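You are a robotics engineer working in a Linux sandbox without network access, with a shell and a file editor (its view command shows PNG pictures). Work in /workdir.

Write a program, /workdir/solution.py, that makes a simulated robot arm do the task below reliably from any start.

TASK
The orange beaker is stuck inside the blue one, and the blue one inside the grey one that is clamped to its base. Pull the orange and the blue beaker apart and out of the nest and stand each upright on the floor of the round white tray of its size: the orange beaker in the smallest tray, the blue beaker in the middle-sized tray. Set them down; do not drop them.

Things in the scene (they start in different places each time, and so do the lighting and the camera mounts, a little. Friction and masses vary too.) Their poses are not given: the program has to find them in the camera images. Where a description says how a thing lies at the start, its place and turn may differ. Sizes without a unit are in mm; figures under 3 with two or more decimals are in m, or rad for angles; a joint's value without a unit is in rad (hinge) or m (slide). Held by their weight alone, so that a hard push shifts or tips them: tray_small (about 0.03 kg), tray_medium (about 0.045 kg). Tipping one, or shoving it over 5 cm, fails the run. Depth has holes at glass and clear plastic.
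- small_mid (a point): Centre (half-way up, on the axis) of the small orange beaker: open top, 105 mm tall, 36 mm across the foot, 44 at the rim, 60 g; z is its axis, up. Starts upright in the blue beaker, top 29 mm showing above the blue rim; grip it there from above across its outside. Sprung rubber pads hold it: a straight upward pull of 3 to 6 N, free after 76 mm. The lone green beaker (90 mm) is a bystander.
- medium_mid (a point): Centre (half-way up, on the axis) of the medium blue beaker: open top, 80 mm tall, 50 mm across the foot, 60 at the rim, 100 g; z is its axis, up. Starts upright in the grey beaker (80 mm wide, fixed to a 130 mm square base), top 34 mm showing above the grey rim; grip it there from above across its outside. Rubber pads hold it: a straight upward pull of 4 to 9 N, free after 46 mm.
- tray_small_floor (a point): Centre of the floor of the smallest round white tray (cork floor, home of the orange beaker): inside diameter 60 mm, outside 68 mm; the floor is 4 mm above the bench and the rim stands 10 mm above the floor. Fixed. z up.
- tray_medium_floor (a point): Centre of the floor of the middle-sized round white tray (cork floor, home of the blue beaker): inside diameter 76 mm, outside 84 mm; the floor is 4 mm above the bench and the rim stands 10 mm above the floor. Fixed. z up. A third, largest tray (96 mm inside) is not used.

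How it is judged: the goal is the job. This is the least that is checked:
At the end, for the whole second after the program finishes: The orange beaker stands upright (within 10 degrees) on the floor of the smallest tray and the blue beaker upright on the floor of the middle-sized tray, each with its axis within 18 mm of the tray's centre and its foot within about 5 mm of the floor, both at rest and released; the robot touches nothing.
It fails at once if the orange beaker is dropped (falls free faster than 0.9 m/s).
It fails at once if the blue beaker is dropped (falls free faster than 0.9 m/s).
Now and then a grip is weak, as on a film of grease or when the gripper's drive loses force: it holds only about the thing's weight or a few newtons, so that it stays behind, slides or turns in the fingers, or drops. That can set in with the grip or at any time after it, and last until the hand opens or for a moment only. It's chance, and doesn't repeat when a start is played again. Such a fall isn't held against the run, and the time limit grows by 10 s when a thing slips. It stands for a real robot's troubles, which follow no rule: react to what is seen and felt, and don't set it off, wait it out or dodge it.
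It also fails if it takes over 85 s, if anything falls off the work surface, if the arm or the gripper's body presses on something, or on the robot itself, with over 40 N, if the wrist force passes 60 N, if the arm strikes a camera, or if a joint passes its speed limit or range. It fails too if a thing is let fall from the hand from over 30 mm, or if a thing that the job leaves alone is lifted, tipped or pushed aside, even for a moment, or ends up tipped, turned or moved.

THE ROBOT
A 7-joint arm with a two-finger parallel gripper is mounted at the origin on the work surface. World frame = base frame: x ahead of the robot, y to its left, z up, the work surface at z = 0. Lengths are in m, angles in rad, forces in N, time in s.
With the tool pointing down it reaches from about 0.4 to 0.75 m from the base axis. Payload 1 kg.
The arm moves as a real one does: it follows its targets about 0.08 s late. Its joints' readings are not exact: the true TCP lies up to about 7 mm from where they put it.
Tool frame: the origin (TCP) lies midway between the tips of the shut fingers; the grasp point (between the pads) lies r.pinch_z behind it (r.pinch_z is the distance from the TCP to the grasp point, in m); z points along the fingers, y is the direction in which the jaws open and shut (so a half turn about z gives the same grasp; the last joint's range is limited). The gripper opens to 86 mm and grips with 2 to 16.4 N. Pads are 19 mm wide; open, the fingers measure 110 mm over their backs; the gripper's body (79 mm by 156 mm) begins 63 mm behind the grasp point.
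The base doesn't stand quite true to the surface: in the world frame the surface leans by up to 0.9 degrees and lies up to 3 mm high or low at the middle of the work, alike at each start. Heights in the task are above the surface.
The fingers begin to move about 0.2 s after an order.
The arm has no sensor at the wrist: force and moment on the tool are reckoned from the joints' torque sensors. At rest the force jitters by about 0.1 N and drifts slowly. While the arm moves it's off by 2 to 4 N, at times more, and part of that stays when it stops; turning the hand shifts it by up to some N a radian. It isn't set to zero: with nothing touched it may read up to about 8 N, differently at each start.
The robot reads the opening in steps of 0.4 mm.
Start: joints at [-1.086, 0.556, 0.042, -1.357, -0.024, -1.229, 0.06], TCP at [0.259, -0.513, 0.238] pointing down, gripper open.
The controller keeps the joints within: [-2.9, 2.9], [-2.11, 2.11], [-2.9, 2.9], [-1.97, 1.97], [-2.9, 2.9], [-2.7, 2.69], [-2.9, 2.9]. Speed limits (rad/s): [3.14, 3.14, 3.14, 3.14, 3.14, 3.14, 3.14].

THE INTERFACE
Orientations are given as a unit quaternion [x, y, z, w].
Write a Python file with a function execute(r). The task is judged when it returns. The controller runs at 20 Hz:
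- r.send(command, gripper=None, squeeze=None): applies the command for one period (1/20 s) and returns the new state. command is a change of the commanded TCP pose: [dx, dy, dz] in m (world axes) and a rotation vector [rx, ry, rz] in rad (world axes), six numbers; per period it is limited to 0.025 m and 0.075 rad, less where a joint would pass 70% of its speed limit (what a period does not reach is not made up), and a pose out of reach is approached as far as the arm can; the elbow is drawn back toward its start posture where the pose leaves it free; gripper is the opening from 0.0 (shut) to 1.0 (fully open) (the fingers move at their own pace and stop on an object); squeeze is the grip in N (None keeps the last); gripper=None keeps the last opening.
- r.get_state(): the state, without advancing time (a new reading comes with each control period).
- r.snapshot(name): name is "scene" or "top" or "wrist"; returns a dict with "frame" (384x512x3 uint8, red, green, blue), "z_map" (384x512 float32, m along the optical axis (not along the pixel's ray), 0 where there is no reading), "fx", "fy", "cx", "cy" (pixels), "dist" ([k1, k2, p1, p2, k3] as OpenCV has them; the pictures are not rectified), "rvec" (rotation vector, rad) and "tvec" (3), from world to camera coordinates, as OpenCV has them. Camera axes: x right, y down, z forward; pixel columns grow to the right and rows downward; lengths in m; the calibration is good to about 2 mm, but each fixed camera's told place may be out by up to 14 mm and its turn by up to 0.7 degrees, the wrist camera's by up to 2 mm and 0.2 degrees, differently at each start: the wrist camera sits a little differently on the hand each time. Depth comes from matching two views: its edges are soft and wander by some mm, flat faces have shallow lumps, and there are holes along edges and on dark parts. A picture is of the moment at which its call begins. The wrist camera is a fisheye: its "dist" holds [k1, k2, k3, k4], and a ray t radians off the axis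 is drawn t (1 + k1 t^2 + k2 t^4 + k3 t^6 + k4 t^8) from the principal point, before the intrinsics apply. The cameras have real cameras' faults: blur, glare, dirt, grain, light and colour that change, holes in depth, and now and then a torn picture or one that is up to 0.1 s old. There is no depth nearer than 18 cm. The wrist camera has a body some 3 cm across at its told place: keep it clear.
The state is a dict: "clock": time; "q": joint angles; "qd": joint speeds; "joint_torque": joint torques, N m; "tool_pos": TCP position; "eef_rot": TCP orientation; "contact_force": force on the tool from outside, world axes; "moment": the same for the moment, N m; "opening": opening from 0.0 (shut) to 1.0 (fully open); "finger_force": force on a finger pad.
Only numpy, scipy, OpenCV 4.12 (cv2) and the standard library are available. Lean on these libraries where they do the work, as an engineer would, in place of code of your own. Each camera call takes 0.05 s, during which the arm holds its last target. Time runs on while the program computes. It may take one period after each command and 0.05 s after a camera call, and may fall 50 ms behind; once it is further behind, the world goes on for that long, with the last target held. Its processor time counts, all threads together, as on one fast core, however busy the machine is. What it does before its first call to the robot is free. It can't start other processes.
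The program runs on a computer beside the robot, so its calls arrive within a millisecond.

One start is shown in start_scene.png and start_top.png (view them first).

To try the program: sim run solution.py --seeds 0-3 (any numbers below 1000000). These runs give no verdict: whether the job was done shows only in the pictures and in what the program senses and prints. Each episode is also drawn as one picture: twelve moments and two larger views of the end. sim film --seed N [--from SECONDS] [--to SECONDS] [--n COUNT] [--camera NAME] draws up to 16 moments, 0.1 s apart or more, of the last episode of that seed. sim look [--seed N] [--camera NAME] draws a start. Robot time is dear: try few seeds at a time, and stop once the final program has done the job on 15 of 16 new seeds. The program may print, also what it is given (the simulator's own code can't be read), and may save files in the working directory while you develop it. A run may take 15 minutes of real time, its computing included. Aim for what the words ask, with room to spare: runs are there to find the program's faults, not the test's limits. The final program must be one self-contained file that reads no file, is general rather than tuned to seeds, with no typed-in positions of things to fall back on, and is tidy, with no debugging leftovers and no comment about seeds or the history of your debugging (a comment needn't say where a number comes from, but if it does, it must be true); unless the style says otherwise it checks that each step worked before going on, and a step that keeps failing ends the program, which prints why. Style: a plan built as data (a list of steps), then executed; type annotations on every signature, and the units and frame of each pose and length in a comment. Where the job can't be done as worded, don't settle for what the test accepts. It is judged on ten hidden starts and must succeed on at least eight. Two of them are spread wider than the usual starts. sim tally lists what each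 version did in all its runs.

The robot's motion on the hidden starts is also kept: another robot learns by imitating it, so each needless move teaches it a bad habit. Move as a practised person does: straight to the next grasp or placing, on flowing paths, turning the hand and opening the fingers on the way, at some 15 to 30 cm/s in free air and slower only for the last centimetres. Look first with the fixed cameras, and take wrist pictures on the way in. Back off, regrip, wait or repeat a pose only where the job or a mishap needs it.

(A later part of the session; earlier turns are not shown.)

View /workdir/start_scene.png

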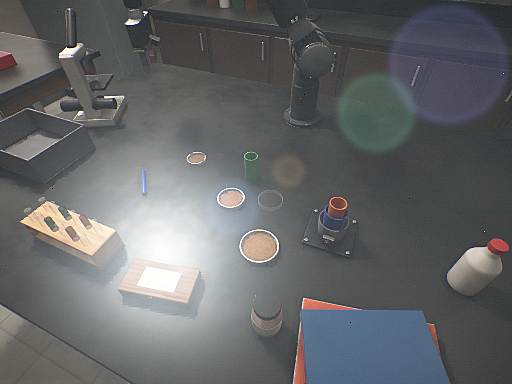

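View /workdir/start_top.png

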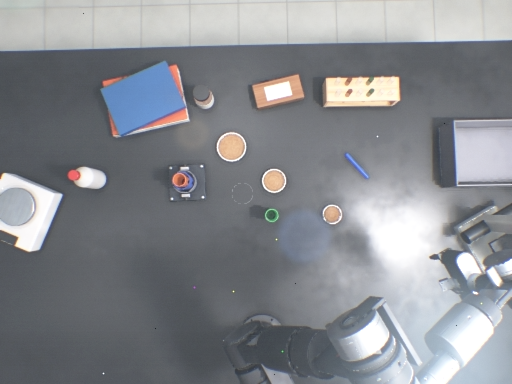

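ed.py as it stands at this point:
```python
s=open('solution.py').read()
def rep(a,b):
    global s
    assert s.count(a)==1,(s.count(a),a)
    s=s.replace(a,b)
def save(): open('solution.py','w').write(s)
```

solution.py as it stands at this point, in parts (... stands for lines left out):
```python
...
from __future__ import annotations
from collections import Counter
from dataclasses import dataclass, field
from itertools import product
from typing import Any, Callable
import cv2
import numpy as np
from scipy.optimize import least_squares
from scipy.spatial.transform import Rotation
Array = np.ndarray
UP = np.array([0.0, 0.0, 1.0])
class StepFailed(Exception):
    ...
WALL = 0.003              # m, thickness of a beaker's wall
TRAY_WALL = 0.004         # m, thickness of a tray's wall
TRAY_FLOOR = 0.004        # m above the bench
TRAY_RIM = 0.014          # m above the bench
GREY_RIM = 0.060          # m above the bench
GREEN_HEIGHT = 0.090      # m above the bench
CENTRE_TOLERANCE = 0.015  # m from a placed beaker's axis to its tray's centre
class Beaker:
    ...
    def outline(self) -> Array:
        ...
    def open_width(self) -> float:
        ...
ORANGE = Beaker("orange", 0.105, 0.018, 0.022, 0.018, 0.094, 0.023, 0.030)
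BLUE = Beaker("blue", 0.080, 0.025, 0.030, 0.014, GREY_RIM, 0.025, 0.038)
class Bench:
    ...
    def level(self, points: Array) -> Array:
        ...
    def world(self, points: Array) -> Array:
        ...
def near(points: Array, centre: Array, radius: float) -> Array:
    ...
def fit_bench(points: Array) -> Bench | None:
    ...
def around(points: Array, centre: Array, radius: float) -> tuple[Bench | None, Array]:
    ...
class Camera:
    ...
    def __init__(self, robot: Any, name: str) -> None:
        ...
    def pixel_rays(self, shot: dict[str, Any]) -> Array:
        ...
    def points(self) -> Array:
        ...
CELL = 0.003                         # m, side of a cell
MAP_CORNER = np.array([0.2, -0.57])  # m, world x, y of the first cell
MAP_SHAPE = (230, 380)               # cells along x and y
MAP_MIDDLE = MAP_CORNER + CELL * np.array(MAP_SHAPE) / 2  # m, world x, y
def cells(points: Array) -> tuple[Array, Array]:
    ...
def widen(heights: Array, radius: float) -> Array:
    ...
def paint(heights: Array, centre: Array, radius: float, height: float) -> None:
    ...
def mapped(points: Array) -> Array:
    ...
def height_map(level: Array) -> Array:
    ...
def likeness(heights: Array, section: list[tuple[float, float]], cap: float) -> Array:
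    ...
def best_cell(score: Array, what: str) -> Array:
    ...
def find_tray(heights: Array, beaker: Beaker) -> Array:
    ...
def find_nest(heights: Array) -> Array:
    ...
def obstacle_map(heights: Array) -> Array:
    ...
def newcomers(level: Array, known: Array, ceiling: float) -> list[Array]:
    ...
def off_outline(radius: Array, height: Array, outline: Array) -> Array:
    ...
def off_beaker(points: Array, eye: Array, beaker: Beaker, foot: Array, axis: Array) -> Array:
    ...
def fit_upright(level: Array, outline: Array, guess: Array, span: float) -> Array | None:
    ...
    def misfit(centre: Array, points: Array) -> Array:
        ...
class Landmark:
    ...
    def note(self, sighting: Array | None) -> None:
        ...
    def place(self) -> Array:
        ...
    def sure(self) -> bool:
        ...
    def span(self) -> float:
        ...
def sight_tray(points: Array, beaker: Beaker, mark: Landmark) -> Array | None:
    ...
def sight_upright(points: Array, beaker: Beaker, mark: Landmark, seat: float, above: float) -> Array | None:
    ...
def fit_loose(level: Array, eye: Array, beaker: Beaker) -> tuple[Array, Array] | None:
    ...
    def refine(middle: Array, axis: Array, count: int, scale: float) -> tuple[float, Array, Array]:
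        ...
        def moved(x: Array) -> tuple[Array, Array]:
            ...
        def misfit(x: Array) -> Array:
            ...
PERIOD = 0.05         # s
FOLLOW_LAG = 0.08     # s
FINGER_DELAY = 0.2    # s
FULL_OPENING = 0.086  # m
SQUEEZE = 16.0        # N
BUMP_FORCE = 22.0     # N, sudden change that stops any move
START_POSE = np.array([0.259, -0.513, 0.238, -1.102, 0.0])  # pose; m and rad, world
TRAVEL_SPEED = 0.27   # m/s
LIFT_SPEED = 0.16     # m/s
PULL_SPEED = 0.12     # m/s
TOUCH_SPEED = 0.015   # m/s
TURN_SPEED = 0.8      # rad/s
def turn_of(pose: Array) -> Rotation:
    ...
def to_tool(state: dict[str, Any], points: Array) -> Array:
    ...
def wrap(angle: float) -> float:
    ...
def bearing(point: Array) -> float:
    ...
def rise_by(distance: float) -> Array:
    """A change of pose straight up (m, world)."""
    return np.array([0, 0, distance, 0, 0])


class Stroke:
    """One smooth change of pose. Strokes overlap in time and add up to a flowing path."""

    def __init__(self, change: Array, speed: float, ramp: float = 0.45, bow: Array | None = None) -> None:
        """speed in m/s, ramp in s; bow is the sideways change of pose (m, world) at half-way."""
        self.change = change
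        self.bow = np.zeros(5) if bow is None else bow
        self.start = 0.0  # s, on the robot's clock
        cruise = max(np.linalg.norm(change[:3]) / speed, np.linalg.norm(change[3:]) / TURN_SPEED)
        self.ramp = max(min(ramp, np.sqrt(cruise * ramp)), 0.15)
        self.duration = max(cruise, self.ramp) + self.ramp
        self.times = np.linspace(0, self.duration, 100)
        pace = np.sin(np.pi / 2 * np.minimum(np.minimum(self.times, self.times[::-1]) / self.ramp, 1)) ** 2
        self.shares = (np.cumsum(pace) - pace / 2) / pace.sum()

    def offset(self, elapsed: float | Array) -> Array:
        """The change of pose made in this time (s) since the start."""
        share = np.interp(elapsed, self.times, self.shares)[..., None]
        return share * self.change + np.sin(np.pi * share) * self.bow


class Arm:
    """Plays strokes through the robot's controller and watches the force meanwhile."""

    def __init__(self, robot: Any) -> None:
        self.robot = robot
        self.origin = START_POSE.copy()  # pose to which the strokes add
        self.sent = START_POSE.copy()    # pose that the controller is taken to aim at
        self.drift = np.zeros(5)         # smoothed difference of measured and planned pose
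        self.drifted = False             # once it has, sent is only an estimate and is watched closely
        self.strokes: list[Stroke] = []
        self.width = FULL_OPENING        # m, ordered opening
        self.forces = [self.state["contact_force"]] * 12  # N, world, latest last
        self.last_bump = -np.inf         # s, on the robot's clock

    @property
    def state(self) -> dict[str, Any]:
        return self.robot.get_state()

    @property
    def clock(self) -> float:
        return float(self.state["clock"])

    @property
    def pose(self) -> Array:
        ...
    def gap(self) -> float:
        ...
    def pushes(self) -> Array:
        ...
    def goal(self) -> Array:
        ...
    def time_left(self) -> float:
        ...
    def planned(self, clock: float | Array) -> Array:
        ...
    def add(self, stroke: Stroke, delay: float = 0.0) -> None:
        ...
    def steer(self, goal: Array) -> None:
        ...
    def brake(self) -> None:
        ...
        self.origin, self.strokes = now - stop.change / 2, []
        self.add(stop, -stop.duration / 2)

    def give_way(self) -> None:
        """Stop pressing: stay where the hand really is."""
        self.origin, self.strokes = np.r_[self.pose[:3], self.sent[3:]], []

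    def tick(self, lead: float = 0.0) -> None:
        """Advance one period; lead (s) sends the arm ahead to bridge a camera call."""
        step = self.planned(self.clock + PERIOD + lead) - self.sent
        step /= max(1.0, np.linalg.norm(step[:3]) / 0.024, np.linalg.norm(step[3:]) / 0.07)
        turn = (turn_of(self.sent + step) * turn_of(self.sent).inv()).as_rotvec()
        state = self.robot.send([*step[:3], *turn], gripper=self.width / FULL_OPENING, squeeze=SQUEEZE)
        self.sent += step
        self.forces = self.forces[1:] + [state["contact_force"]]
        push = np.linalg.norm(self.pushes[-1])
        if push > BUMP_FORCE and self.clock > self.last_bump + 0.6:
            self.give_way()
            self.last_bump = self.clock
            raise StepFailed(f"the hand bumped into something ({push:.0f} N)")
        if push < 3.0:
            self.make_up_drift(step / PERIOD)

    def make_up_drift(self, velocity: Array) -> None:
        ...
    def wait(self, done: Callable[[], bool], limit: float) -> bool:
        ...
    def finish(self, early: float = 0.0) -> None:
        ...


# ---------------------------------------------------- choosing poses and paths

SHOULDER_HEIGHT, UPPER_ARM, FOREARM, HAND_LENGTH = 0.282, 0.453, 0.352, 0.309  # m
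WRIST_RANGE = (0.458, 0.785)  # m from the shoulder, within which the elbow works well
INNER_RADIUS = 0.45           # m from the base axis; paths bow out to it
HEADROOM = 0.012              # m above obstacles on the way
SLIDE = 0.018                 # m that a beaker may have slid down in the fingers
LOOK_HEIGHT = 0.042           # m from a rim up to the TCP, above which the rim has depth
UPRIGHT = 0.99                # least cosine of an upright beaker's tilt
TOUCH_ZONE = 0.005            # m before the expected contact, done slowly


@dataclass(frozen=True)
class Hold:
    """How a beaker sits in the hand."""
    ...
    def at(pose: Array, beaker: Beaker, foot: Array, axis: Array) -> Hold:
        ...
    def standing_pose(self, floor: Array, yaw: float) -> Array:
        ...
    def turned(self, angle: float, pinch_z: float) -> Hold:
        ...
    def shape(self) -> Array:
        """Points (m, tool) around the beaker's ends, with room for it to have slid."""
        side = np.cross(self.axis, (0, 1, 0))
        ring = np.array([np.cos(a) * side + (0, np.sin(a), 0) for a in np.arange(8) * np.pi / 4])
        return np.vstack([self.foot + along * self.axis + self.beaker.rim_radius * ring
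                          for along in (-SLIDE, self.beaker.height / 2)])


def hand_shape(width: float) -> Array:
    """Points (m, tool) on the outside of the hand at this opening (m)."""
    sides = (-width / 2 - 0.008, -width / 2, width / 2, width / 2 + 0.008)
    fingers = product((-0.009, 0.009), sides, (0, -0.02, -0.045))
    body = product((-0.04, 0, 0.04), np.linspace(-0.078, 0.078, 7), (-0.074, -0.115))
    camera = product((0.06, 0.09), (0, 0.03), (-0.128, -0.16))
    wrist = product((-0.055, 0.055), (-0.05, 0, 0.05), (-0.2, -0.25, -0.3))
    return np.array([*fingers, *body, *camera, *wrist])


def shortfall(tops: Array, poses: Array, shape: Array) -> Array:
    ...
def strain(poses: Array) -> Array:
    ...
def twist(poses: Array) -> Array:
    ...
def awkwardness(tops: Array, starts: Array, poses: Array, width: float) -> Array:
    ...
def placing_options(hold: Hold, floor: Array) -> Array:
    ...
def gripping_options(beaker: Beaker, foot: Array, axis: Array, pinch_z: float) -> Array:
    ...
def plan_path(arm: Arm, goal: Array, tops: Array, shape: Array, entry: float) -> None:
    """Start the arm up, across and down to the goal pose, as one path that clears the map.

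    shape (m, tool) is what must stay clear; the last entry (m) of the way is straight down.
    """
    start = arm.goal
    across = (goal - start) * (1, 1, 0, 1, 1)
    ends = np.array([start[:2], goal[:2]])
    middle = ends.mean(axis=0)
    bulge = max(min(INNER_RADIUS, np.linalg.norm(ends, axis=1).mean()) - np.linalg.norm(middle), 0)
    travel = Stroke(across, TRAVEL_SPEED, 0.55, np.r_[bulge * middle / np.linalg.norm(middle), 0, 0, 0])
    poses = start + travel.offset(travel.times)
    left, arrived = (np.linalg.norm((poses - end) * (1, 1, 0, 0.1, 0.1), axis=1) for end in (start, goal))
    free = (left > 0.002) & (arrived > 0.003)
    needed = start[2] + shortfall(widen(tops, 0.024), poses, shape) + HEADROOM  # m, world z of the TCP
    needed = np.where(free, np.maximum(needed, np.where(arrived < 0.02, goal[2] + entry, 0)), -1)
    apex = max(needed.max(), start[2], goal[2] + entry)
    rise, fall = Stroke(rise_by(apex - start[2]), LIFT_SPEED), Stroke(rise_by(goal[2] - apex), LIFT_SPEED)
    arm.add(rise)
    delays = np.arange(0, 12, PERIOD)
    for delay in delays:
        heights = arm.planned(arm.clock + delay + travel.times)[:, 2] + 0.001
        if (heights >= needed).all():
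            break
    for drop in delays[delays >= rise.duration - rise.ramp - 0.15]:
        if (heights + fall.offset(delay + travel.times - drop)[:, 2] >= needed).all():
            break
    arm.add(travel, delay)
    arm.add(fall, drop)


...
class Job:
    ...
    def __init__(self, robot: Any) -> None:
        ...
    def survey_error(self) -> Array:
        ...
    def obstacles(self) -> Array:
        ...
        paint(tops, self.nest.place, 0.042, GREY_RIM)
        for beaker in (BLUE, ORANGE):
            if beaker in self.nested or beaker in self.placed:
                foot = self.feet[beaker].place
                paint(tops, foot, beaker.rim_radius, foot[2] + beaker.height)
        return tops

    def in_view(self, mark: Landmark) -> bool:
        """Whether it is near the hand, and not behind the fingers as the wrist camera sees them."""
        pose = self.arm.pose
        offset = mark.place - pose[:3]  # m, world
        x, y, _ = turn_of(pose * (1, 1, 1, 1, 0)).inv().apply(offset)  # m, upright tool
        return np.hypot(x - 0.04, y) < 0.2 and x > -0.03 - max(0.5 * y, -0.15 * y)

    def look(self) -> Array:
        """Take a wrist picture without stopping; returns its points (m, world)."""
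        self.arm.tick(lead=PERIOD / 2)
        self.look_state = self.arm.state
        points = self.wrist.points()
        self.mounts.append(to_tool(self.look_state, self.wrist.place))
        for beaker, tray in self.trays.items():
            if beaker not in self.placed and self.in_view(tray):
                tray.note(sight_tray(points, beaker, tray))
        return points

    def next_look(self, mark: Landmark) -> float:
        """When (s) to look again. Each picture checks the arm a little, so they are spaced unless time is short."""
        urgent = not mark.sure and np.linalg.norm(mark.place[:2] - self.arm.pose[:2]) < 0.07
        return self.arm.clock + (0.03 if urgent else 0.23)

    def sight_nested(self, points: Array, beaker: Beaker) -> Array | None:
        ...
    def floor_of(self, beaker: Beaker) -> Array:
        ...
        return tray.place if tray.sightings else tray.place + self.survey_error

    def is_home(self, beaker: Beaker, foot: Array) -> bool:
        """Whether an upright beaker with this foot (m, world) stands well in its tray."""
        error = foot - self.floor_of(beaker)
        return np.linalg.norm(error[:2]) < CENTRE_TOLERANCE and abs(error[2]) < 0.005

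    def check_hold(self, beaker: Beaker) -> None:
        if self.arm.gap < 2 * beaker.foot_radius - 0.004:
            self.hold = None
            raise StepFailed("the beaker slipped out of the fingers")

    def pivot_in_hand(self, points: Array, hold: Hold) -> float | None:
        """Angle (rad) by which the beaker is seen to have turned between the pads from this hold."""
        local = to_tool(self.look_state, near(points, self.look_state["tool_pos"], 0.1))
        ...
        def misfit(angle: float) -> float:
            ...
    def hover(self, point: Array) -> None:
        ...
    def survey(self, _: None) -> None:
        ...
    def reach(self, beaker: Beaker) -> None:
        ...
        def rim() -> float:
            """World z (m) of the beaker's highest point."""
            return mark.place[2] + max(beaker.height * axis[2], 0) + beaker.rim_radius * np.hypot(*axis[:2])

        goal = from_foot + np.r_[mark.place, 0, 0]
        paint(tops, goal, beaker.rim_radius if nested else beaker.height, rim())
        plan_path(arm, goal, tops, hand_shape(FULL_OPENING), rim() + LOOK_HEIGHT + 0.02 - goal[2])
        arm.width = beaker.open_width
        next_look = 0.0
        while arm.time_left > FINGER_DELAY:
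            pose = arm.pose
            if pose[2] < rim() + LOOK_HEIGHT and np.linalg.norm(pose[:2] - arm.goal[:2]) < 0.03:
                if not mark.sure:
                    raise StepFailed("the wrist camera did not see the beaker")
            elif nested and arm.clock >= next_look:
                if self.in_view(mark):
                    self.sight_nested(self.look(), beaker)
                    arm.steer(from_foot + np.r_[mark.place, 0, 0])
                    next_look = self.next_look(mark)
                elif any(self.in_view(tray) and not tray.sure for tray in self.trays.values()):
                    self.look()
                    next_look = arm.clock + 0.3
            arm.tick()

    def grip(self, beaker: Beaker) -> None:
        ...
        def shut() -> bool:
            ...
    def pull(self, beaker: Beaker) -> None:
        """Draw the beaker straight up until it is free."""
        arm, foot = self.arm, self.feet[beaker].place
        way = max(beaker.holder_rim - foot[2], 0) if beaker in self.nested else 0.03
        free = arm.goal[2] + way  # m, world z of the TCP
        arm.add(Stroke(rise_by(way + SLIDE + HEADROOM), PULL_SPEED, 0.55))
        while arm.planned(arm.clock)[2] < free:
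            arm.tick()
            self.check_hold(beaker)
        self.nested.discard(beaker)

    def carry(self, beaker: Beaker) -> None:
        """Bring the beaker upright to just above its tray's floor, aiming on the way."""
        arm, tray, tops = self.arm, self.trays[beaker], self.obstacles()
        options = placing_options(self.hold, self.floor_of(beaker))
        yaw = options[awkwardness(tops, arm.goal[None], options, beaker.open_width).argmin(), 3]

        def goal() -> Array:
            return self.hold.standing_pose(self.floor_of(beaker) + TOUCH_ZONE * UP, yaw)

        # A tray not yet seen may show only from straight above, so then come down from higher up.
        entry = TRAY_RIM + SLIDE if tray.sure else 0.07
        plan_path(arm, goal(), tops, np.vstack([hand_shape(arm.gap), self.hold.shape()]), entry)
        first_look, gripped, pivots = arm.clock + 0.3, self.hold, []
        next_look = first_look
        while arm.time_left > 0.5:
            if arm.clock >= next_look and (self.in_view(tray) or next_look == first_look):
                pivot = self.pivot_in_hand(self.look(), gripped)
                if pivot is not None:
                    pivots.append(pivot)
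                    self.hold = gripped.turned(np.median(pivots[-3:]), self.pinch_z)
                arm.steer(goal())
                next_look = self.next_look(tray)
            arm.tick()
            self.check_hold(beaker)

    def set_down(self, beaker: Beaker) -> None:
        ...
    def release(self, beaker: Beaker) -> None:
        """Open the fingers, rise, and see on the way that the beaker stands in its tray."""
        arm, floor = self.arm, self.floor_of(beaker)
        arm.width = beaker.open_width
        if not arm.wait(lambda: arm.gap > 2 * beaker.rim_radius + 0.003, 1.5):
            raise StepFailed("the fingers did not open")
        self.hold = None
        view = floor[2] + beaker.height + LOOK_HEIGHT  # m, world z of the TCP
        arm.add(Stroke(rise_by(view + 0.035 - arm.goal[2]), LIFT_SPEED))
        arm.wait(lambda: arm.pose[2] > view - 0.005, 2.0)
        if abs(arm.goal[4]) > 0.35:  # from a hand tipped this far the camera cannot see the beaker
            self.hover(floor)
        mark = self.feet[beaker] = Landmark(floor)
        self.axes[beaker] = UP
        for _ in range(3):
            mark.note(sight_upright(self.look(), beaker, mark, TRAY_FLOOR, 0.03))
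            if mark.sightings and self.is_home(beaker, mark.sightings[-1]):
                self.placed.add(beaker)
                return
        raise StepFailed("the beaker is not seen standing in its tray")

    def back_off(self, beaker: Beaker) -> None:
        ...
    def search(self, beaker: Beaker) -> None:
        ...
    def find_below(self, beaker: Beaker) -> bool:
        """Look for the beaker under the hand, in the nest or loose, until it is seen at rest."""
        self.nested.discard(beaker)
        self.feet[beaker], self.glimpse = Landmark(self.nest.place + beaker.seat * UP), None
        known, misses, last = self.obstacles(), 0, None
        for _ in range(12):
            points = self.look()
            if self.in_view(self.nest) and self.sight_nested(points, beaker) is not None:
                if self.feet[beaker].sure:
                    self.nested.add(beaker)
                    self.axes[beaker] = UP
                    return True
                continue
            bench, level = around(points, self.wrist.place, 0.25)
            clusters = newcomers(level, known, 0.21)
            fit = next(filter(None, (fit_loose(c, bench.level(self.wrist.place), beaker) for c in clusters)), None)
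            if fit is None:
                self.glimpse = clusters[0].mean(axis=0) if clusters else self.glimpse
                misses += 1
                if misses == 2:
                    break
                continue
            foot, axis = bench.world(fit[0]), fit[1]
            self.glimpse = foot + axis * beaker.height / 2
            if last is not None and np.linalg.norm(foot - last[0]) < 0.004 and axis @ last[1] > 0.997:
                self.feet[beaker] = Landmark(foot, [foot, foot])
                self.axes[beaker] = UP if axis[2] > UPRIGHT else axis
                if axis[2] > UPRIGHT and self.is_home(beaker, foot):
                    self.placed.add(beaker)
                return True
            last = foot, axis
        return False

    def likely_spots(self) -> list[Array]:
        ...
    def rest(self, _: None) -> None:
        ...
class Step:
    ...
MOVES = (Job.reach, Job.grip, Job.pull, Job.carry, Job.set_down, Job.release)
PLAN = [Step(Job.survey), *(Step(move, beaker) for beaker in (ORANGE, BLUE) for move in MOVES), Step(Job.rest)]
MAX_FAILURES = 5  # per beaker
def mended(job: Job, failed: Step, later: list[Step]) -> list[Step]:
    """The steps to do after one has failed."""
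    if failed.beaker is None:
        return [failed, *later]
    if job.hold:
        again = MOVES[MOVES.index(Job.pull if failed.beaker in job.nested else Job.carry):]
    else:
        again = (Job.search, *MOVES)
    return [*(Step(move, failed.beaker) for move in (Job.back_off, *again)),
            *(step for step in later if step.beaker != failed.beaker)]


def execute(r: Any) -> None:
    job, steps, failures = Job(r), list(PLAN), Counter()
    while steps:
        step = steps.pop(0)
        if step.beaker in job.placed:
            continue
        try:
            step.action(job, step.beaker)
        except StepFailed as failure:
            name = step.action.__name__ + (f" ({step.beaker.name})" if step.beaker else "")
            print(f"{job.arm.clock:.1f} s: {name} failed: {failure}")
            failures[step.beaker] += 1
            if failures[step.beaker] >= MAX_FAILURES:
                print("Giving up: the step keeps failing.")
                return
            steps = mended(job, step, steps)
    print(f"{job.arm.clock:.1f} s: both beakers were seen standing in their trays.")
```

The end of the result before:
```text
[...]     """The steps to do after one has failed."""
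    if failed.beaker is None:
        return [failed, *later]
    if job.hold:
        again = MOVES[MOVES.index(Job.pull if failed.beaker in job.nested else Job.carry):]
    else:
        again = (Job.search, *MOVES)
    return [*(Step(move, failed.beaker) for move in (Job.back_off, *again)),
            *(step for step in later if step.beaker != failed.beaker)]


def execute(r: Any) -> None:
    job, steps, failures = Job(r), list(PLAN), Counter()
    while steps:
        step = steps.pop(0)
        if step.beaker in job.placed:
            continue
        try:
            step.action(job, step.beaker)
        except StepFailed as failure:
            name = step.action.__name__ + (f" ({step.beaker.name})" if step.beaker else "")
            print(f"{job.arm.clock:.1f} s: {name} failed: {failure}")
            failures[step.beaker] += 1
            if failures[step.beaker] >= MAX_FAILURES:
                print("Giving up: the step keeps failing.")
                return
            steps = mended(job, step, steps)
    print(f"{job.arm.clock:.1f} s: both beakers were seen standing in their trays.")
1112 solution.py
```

```bash
cd /workdir; cat > e8.py <<'E'
import ed
from ed import rep,save
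rep('''HEADROOM = 0.012              # m above obstacles on the way
''','''HEADROOM = 0.008              # m above obstacles on the way
ROUNDING = 0.015              # m of further rise, within which the path turns its corner
''')
rep("apex = max(needed.max(), start[2], goal[2] + entry)","apex = max(needed.max() + ROUNDING, start[2], goal[2] + entry)")
rep("rise_by(way + SLIDE + HEADROOM)","rise_by(way + SLIDE + HEADROOM + ROUNDING)")
rep("    if failed.beaker is None:\n","    if failed.beaker is None or (job.hold and failed.action is Job.release):\n")
rep('''"""When (s) to look again. Each picture checks the arm a little, so they are spaced unless time is short."""''','''"""When (s) to look again: each picture holds the arm up, so they are spaced unless time is short."""''')
rep('''    def check_hold(self, beaker: Beaker) -> None:
''','''    def check_hold(self, beaker: Beaker) -> None:
        """Fail if the fingers have shut past the beaker's narrowest width."""
''')
save()
E
python3 e8.py; grep -o '^ *def [a-z_]*\|^class [A-Za-z]*' solution.py | sort | uniq -d
(cat solution.py harness.py trace.py injA.py; echo "LIFTS={1:-1,3:-1};NK=11") > devA.py; cat solution.py harness.py trace.py > dev.py; sim run devA.py --seeds 20; sim run dev.py --seeds 21-23
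```

```text
        def misfit
    def __init__
seed 20: ran (22.11 s, 0.06 s of it while the program computed)
  peaks (forces smoothed over 0.04 s; joint_speed as a share of its limit): {'wrist_N': 6.69, 'joint_speed': 0.18}
  printed:
    4.1 s: pull (orange) failed: the beaker slipped out of the fingers
       pivot 7.66 0.02   pivot 8.16 0.02   pivot 8.51 0.03   pivot 8.86 0.03   touch 9.91 [0.6186 0.1434 0.0865 0.2346 0.0262] [3.3 5.5] vs goal 0.4
       home? orange 11.01 [-0.0614  0.2282  0.0023] sightings 4 at [0.6161 0.1431 0.0029] nest [ 0.5619 -0.1636  0.    ] 7
    14.5 s: carry (blue) failed: the beaker slipped out of the fingers
       pivot 17.76 0.06   pivot 18.11 0.06   pivot 18.46 0.05   touch 19.31 [ 0.5054 -0.3665  0.0584 -0.6276  0.062 ] [4.3 4.3] vs goal 1.5
       home? blue 20.41 [-1.7662  0.5664  0.1854] sightings 8 at [ 0.5059 -0.3658  0.0013] nest [ 0.5622 -0.1635  0.    ] 14
    20.8 s: both beakers were seen standing in their trays.
    saved 26354_20543 cpu [0.185 0.044 0.034 0.028 0.028 0.026] pics 27
seed 20 drawn, picture: /workdir/pics/film_30_20.png
1 run
seed 21: ran (19.17 s, 0.12 s of it while the program computed)
  peaks (forces smoothed over 0.04 s; joint_speed as a share of its limit): {'wrist_N': 7.31, 'joint_speed': 0.26}
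  printed:
       pivot 6.33 0.02   pivot 7.47 0.02   pivot 7.83 0.02   pivot 8.18 0.02   touch 9.07 [ 0.4406 -0.1393  0.0839 -0.3059  0.0196] [-0.1  5.2] vs goal -0.3
       home? orange 10.18 [-0.7431 -0.0789  0.0132] sightings 7 at [ 0.4431 -0.1389  0.0025] nest [0.5739 0.3084 0.    ] 3
       pivot 14.47 0.05   pivot 14.88 0.05   pivot 15.22 0.04   touch 16.38 [0.666  0.0525 0.0578 0.0787 0.0469] [1.5 5.6] vs goal 0.1
       home? blue 17.48 [ 0.5236 -0.9069  0.011 ] sightings 8 at [0.6655 0.0542 0.0017] nest [0.5742 0.3088 0.    ] 7
    17.9 s: both beakers were seen standing in their trays.
    saved 26396_22623 cpu [0.188 0.059 0.044 0.032 0.031 0.027] pics 22
seed 22: ran (16.43 s, 0.13 s of it while the program computed)
  peaks (forces smoothed over 0.04 s; joint_speed as a share of its limit): {'wrist_N': 7.38, 'joint_speed': 0.41}
  printed:
       pivot 5.28 0.02   pivot 5.93 None   pivot 6.08 0.03   touch 7.18 [ 0.5018 -0.166   0.0814 -0.3252  0.023 ] [-0.1  4.6] vs goal -0.5
       home? orange 8.23 [-0.7246  0.9499  0.026 ] sightings 3 at [ 0.5017 -0.166  -0.0007] nest [ 0.7058 -0.107   0.    ] 3
       pivot 11.63 0.04   pivot 11.98 0.04   pivot 12.33 0.04   pivot 12.68 0.03   touch 13.63 [0.6924 0.1154 0.0547 0.1672 0.0417] [2.8 3.2] vs goal -0.8
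       home? blue 14.73 [ 4.1245  0.4728 -0.0496] sightings 4 at [ 0.6911  0.1152 -0.0006] nest [ 0.7059 -0.1074  0.    ] 7
    15.1 s: both beakers were seen standing in their trays.
    saved 26395_22624 cpu [0.193 0.041 0.038 0.037 0.028 0.026] pics 18
seed 23: ran (16.84 s, 0.09 s of it while the program computed)
  peaks (forces smoothed over 0.04 s; joint_speed as a share of its limit): {'wrist_N': 9.3, 'joint_speed': 0.18}
  printed:
       pivot 5.14 0.02   pivot 5.74 0.02   pivot 6.09 0.02   pivot 6.44 0.02   touch 7.54 [0.5341 0.2314 0.0862 0.4218 0.015 ] [3.3 8.1] vs goal -1.3
       home? orange 8.59 [-1.5041  0.0933 -0.0229] sightings 4 at [0.5344 0.2313 0.0044] nest [ 0.6393 -0.0661  0.    ] 3
       pivot 12.29 0.1   pivot 12.74 0.11   pivot 13.09 0.1   touch 14.09 [ 0.4571 -0.2626  0.0592 -0.5203  0.095 ] [1.  4.9] vs goal 0.3
       home? blue 15.14 [ 0.8164 -0.0159 -0.376 ] sightings 6 at [ 0.4577 -0.2633  0.0033] nest [ 0.6386 -0.0655  0.    ] 6
    15.5 s: both beakers were seen standing in their trays.
    saved 26396_22625 cpu [0.186 0.052 0.044 0.044 0.036 0.021] pics 19
seed 21 drawn, picture: /workdir/pics/film_33_21.png
seed 22 drawn, picture: /workdir/pics/film_33_22.png
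seed 23 drawn, picture: /workdir/pics/film_33_23.png
3 run
```

```bash
cd /workdir; cat > pl.py <<'E'
import pickle,sys,numpy as np,cv2
rows=[]
for tag in sys.argv[1:]:
    L=[l[2] for l in pickle.load(open(f'data/r_{tag}.pkl','rb'))['log']]
    t=np.array([s['clock'] for s in L]);p=np.array([s['tool_pos'] for s in L]);g=np.array([s['opening'] for s in L])
    v=np.linalg.norm(np.diff(p,axis=0),axis=1)/np.diff(t)
    im=np.full((330,1600,3),255,np.uint8)
    def line(x,y,c): cv2.polylines(im,[np.c_[x,y].astype(np.int32)],False,c,1,cv2.LINE_AA)
    for k in(.1,.2,.3): line([0,900],[320-k*800]*2,(200,200,200))
    line(t[1:]*50,320-v*800,(0,0,255));line(t*50,320-p[:,2]*800,(255,0,0));line(t*50,320-g*100,(0,160,0))
    line(1250+p[:,1]*-650,320-p[:,2]*1200,(0,0,0))
    rows.append(im)
cv2.imwrite('v.png',np.vstack(rows))
E
python3 pl.py 26396_22623 26395_22624 26396_22625
```

View /workdir/v.png

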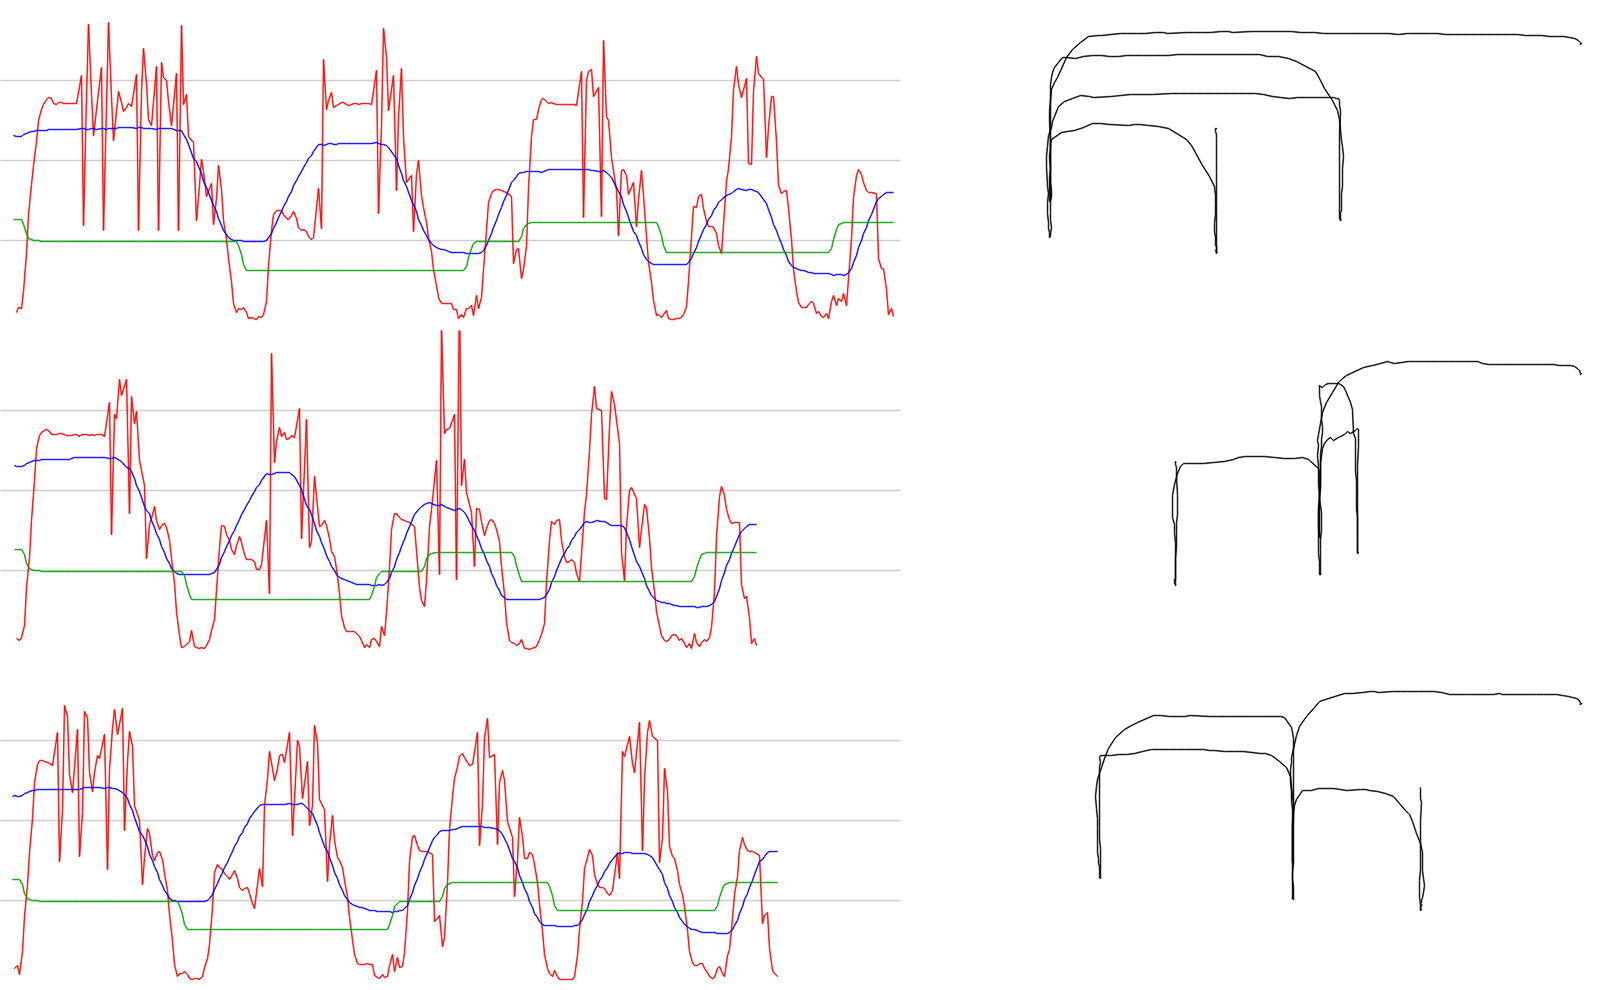

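```bash
cd /workdir; cat > e9.py <<'E'
import ed
from ed import rep,save
def between(a,b,new):
    i=ed.s.index(a); j=ed.s.index(b,i); ed.s=ed.s[:i]+new+ed.s[j:]
rep('''    @property
    def clock(self) -> float:
        return float(self.state["clock"])

''','')
rep('''        self.origin = START_POSE.copy()  # pose to which''','''        self.clock = 0.0                 # s along the path; it stands still during a picture
        self.origin = START_POSE.copy()  # pose to which''')
rep("self.start = 0.0  # s, on the robot's clock","self.start = 0.0  # s, on the arm's clock")
rep("-np.inf         # s, on the robot's clock","-np.inf         # s, on the arm's clock")
rep('''    def tick(self, lead: float = 0.0) -> None:
        """Advance one period; lead (s) sends the arm ahead to bridge a camera call."""
        step = self.planned(self.clock + PERIOD + lead) - self.sent
''','''    def tick(self) -> None:
        """Advance one period."""
        self.clock += PERIOD
        step = self.planned(self.clock) - self.sent
''')
rep('''        """Take a wrist picture without stopping; returns its points (m, world)."""
        self.arm.tick(lead=PERIOD / 2)
''','''        """Take a wrist picture; returns its points (m, world)."""
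''')
rep('''        self.mounts.append(to_tool(self.look_state, self.wrist.place))
        for beaker, tray in self.trays.items():
            if beaker not in self.placed and self.in_view(tray):
                tray.note(sight_tray(points, beaker, tray))
''','''        self.mounts.append(to_tool(self.look_state, self.wrist.place))
        for beaker, tray in self.trays.items():
            if beaker not in self.placed and self.in_view(tray, 0.2):
                tray.note(sight_tray(points, beaker, tray))
''')
between("    def in_view(","    def look(",'''    def in_view(self, mark: Landmark, distance: float) -> bool:
        """Whether it lies within distance (m, horizontally) of the hand and shows past the fingers."""
        pose = self.arm.pose
        offset = mark.place[:2] - pose[:2]
        return np.linalg.norm(offset) < distance and shows(offset, pose[3])

''')
rep('''def hand_shape(''','''def shows(offset: Array, yaw: float) -> bool:
    """Whether the wrist camera sees depth at this offset (m, world x, y) from the TCP, past the fingers."""
    x, y, _ = turn_of(np.array([0, 0, 0, yaw, 0])).inv().apply(np.r_[offset, 0])  # m, tool
    return x > -0.03 - max(0.5 * y, -0.15 * y)


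def hand_shape(''')
rep('''UPRIGHT = 0.99 ''','''LOOK_RANGE = 0.12             # m from a target, within which the wrist camera aims at it
UPRIGHT = 0.99 ''')
rep("(0.03 if urgent else 0.23)","(1.5 if urgent else 4.5) * PERIOD")
between("            elif nested and arm.clock >= next_look:","            arm.tick()\n\n    def grip",'''            elif nested and arm.clock >= next_look and self.in_view(mark, LOOK_RANGE):
                self.sight_nested(self.look(), beaker)
                arm.steer(from_foot + np.r_[mark.place, 0, 0])
                next_look = self.next_look(mark)
''')
between("        # A tray not yet seen may","                pivot = self.pivot",'''        # A tray behind the beaker shows only from straight above, so then come down from higher up.
        way = (goal() - arm.goal)[:2]
        entry = TRAY_RIM + SLIDE if shows(0.1 * way / (np.linalg.norm(way) + 1e-9), yaw) else 0.07
        plan_path(arm, goal(), tops, np.vstack([hand_shape(arm.gap), self.hold.shape()]), entry)
        next_look, gripped, pivots = 0.0, self.hold, []
        while arm.time_left > 0.5:
            if arm.clock >= next_look and self.in_view(tray, LOOK_RANGE):
''')
rep('''                self.placed.add(beaker)
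                return
        raise StepFailed("the beaker is not seen''','''                self.placed.add(beaker)
                return
            arm.tick()
        raise StepFailed("the beaker is not seen''')
rep('''        for _ in range(12):
            points = self.look()
            if self.in_view(self.nest) and''','''        for _ in range(12):
            self.arm.tick()
            points = self.look()
            if self.in_view(self.nest, 0.2) and''')
rep('''print(f"{job.arm.clock:.1f} s: {name} failed: {failure}")''','''print(f"{job.arm.state['clock']:.1f} s: {name} failed: {failure}")''')
rep('''print(f"{job.arm.clock:.1f} s: both''','''print(f"{job.arm.state['clock']:.1f} s: both''')
save()
E
python3 e9.py; cat solution.py harness.py trace.py > dev.py; sim run dev.py --seeds 3,21,22,24 | tee o.txt; python3 pl.py $(grep -o 'saved [0-9_]*' o.txt | cut -d' ' -f2)
```

View /workdir/v.png

```text
seed 3: ran (18.23 s, 0.13 s of it while the program computed)
  peaks (forces smoothed over 0.04 s; joint_speed as a share of its limit): {'wrist_N': 7.51, 'joint_speed': 0.24}
  printed:
       pivot 6.25 0.02   pivot 6.35 0.03   pivot 6.45 0.03   pivot 6.55 0.02   touch 7.5 [0.3821 0.2475 0.0856 0.5831 0.0323] [0.6 5.7] vs goal 0.1
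       home? orange 8.5 [ 1.4529 -0.1551 -0.0222] sightings 3 at [0.3826 0.2487 0.0036] nest [0.6088 0.1525 0.    ] 3
       pivot 13.3 0.1   pivot 13.55 0.1   touch 14.5 [ 0.4889 -0.2973  0.0565 -0.5618  0.0936] [3.7 4.5] vs goal 0.7
       home? blue 15.5 [ 4.0308 -1.3256  0.2836] sightings 3 at [ 0.4894 -0.2973  0.0005] nest [0.609  0.1526 0.    ] 6
    16.9 s: both beakers were seen standing in their trays.
    saved 26476_27704 cpu [0.187 0.044 0.037 0.03  0.029 0.02 ] pics 16
seed 21: ran (22.32 s, 0.12 s of it while the program computed)
  peaks (forces smoothed over 0.04 s; joint_speed as a share of its limit): {'wrist_N': 8.75, 'joint_speed': 0.22}
  printed:
       pivot 7.35 0.02   pivot 7.6 0.02   pivot 7.85 0.02   touch 8.85 [ 0.4423 -0.14    0.084  -0.3259  0.0173] [-0.3  5.4] vs goal -0.1
       home? orange 9.85 [ 0.1234 -1.2215  0.0004] sightings 4 at [ 0.4434 -0.1383  0.0025] nest [0.5736 0.3082 0.    ] 3
    14.4 s: pull (blue) failed: the beaker slipped out of the fingers
       pivot 17.2 0.08   pivot 17.45 0.08   touch 18.45 [0.6654 0.0535 0.0577 0.0762 0.0787] [1.5 4.5] vs goal 0.4
       home? blue 19.45 [-0.5643 -1.17    0.084 ] sightings 3 at [0.6659 0.054  0.0016] nest [0.5732 0.3093 0.    ] 10
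    21.0 s: both beakers were seen standing in their trays.
    saved 26487_27706 cpu [0.176 0.04  0.038 0.029 0.027 0.024] pics 19
seed 22: ran (16.77 s, 0.12 s of it while the program computed)
  peaks (forces smoothed over 0.04 s; joint_speed as a share of its limit): {'wrist_N': 8.84, 'joint_speed': 0.33}
  printed:
       pivot 5.6 0.02   pivot 5.7 0.03   pivot 5.95 0.02   touch 7.0 [ 0.5023 -0.1663  0.0819 -0.326   0.0128] [4.1 6.9] vs goal -0.3
       home? orange 7.95 [-0.3966  0.6855  0.0254] sightings 4 at [ 0.5018 -0.1659 -0.0006] nest [ 0.7055 -0.1073  0.    ] 3
       pivot 11.7 0.04   pivot 11.95 0.03   touch 13.1 [0.6927 0.1158 0.0548 0.1669 0.0285] [2.6 3.9] vs goal -0.7
       home? blue 14.1 [ 4.4632 -0.0015 -0.0704] sightings 3 at [ 0.6912  0.1157 -0.0007] nest [ 0.7058 -0.1078  0.    ] 6
    15.5 s: both beakers were seen standing in their trays.
    saved 26473_27707 cpu [0.176 0.044 0.035 0.032 0.025 0.022] pics 15
seed 24: ran (17.62 s, 0.12 s of it while the program computed)
  peaks (forces smoothed over 0.04 s; joint_speed as a share of its limit): {'wrist_N': 6.92, 'joint_speed': 0.21}
  printed:
       pivot 5.05 -0.04   pivot 5.3 -0.03   touch 6.3 [ 0.5948  0.0662  0.0816  0.1136 -0.0351] [2.2 4.5] vs goal -0.2
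       home? orange 7.3 [4.2501 2.8406 0.1295] sightings 3 at [ 0.5926  0.066  -0.0009] nest [ 0.5411 -0.2403  0.    ] 3
       pivot 12.75 None   pivot 13.0 0.03   touch 14.0 [0.5032 0.3265 0.0558 0.5849 0.0284] [4.2 5. ] vs goal -0.2
       home? blue 15.0 [0.3394 3.3196 0.1736] sightings 3 at [0.502  0.3261 0.0007] nest [ 0.5391 -0.2375  0.    ] 6
    16.3 s: both beakers were seen standing in their trays.
    saved 26477_27709 cpu [0.179 0.042 0.04  0.028 0.019 0.018] pics 14
seed 3 drawn, picture: /workdir/pics/film_37_3.png
seed 21 drawn, picture: /workdir/pics/film_37_21.png
seed 22 drawn, picture: /workdir/pics/film_37_22.png
seed 24 drawn, picture: /workdir/pics/film_37_24.png
4 run
```

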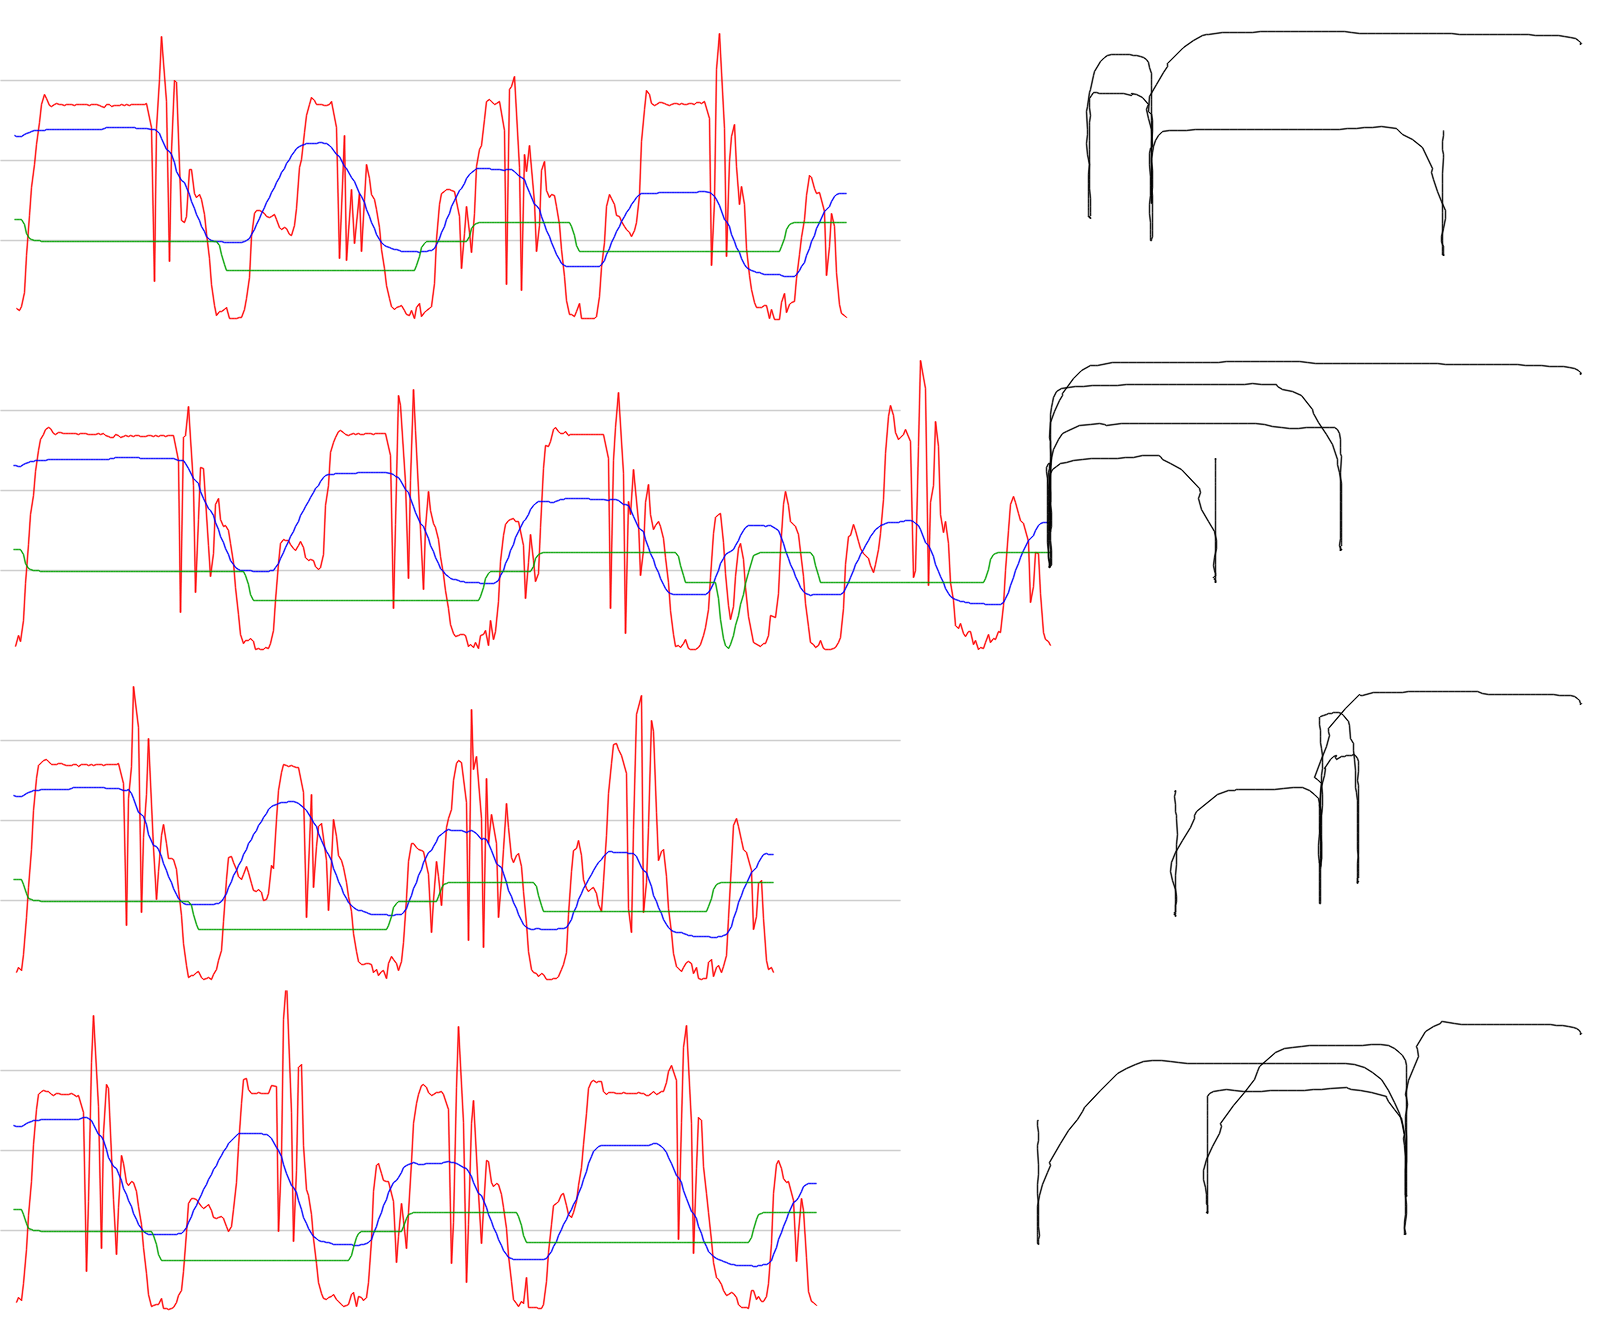

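```bash
cd /workdir; cat > fir.py <<'E'
import pickle,glob,numpy as np
np.set_printoptions(precision=2,suppress=True,linewidth=200)
N=12;H=[]
for ax in range(3):
  A=[];b=[]
  for f in glob.glob('data/r_26[34]*.pkl'):
    L=pickle.load(open(f,'rb'))['log'];u=[];p=[];t0=L[0][2]['clock']-.05
    for c,g,s in L:
        k=round((s['clock']-t0)/.05);t0=s['clock']
        u+=[0]*(k-1)+[c[ax]];p+=[np.nan]*(k-1)+[s['tool_pos'][ax]]
    u=np.array(u);p=np.array(p)
    for i in range(25,len(u)):
        if np.isnan(p[i]): continue
        j=1 if np.isfinite(p[i-1]) else 2
        if np.isnan(p[i-j]): continue
        A.append(sum(u[i-m-N+1:i-m+1][::-1] for m in range(j)));b.append(p[i]-p[i-j])
  h=np.linalg.lstsq(np.array(A),np.array(b),rcond=None)[0];H.append(h);print(h,h.sum())
def resp(pat,h): return np.convolve(np.r_[np.ones(20),pat,np.ones(20)],h)[18:36]
for pat in([1,0,1],[1.5,0,1.5],[1,1.5,0,1.5],[1.25,0,1.25],[.8,1.7,0,1.7,.8],[.9,1.4,0,1.5,.9],[1.3,0,1.7],[1.7,0,1.3],[1,0,1.5],[.8,.8,1.2,0,1.2,.8,.9]):
    print(pat,[('%.2f..%.2f'%(resp(pat,h).min(),resp(pat,h).max())) for h in H],np.mean([resp(pat,h).std() for h in H]).round(3))
from scipy.optimize import least_squares
for pre,post in((1,1),(1,2),(1,3),(2,2)):
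    x=least_squares(lambda x:np.hstack([resp(np.r_[x[:pre],0,x[pre:]],h)-1 for h in H]),np.ones(pre+post),bounds=(0,1.7)).x
    pat=np.r_[x[:pre],0,x[pre:]];print(pat,[('%.2f..%.2f'%(resp(pat,h).min(),resp(pat,h).max())) for h in H],np.mean([resp(pat,h).std() for h in H]).round(3))
E
python3 fir.py
```

```text
[-0.03  0.34  0.83 -0.08 -0.09 -0.02  0.05  0.08 -0.04 -0.12 -0.03  0.1 ] 0.9974662090724639
[-0.04  0.16  0.75  0.55 -0.04 -0.32 -0.19  0.04  0.11  0.03 -0.02 -0.03] 0.9988349228054079
[ 0.02  0.23  0.67  0.39 -0.12 -0.18 -0.03  0.04 -0.   -0.03  0.    0.03] 1.0285439381887775
[1, 0, 1] ['0.17..1.12', '0.25..1.32', '0.36..1.21'] 0.212
[1.5, 0, 1.5] ['0.30..1.45', '0.60..1.21', '0.67..1.25'] 0.152
[1, 1.5, 0, 1.5] ['0.30..1.45', '0.60..1.21', '0.67..1.25'] 0.152
[1.25, 0, 1.25] ['0.23..1.26', '0.42..1.26', '0.51..1.20'] 0.174
[0.8, 1.7, 0, 1.7, 0.8] ['0.37..1.53', '0.76..1.23', '0.81..1.21'] 0.124
[0.9, 1.4, 0, 1.5, 0.9] ['0.32..1.43', '0.55..1.17', '0.64..1.21'] 0.142
[1.3, 0, 1.7] ['0.38..1.63', '0.52..1.33', '0.63..1.37'] 0.167
[1.7, 0, 1.3] ['0.21..1.27', '0.65..1.36', '0.70..1.28'] 0.167
[1, 0, 1.5] ['0.34..1.49', '0.33..1.31', '0.47..1.34'] 0.193
[0.8, 0.8, 1.2, 0, 1.2, 0.8, 0.9] ['0.25..1.15', '0.47..1.06', '0.54..1.05'] 0.156
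[1.53 0.   1.53] ['0.30..1.47', '0.62..1.22', '0.68..1.26'] 0.152
[1.46 0.   1.68 0.65] ['0.37..1.48', '0.62..1.16', '0.68..1.13'] 0.133
[1.46 0.   1.7  0.61 1.06] ['0.38..1.48', '0.63..1.16', '0.69..1.13'] 0.132
[0.7 1.6 0.  1.6 0.7] ['0.36..1.43', '0.70..1.10', '0.76..1.10'] 0.116
```

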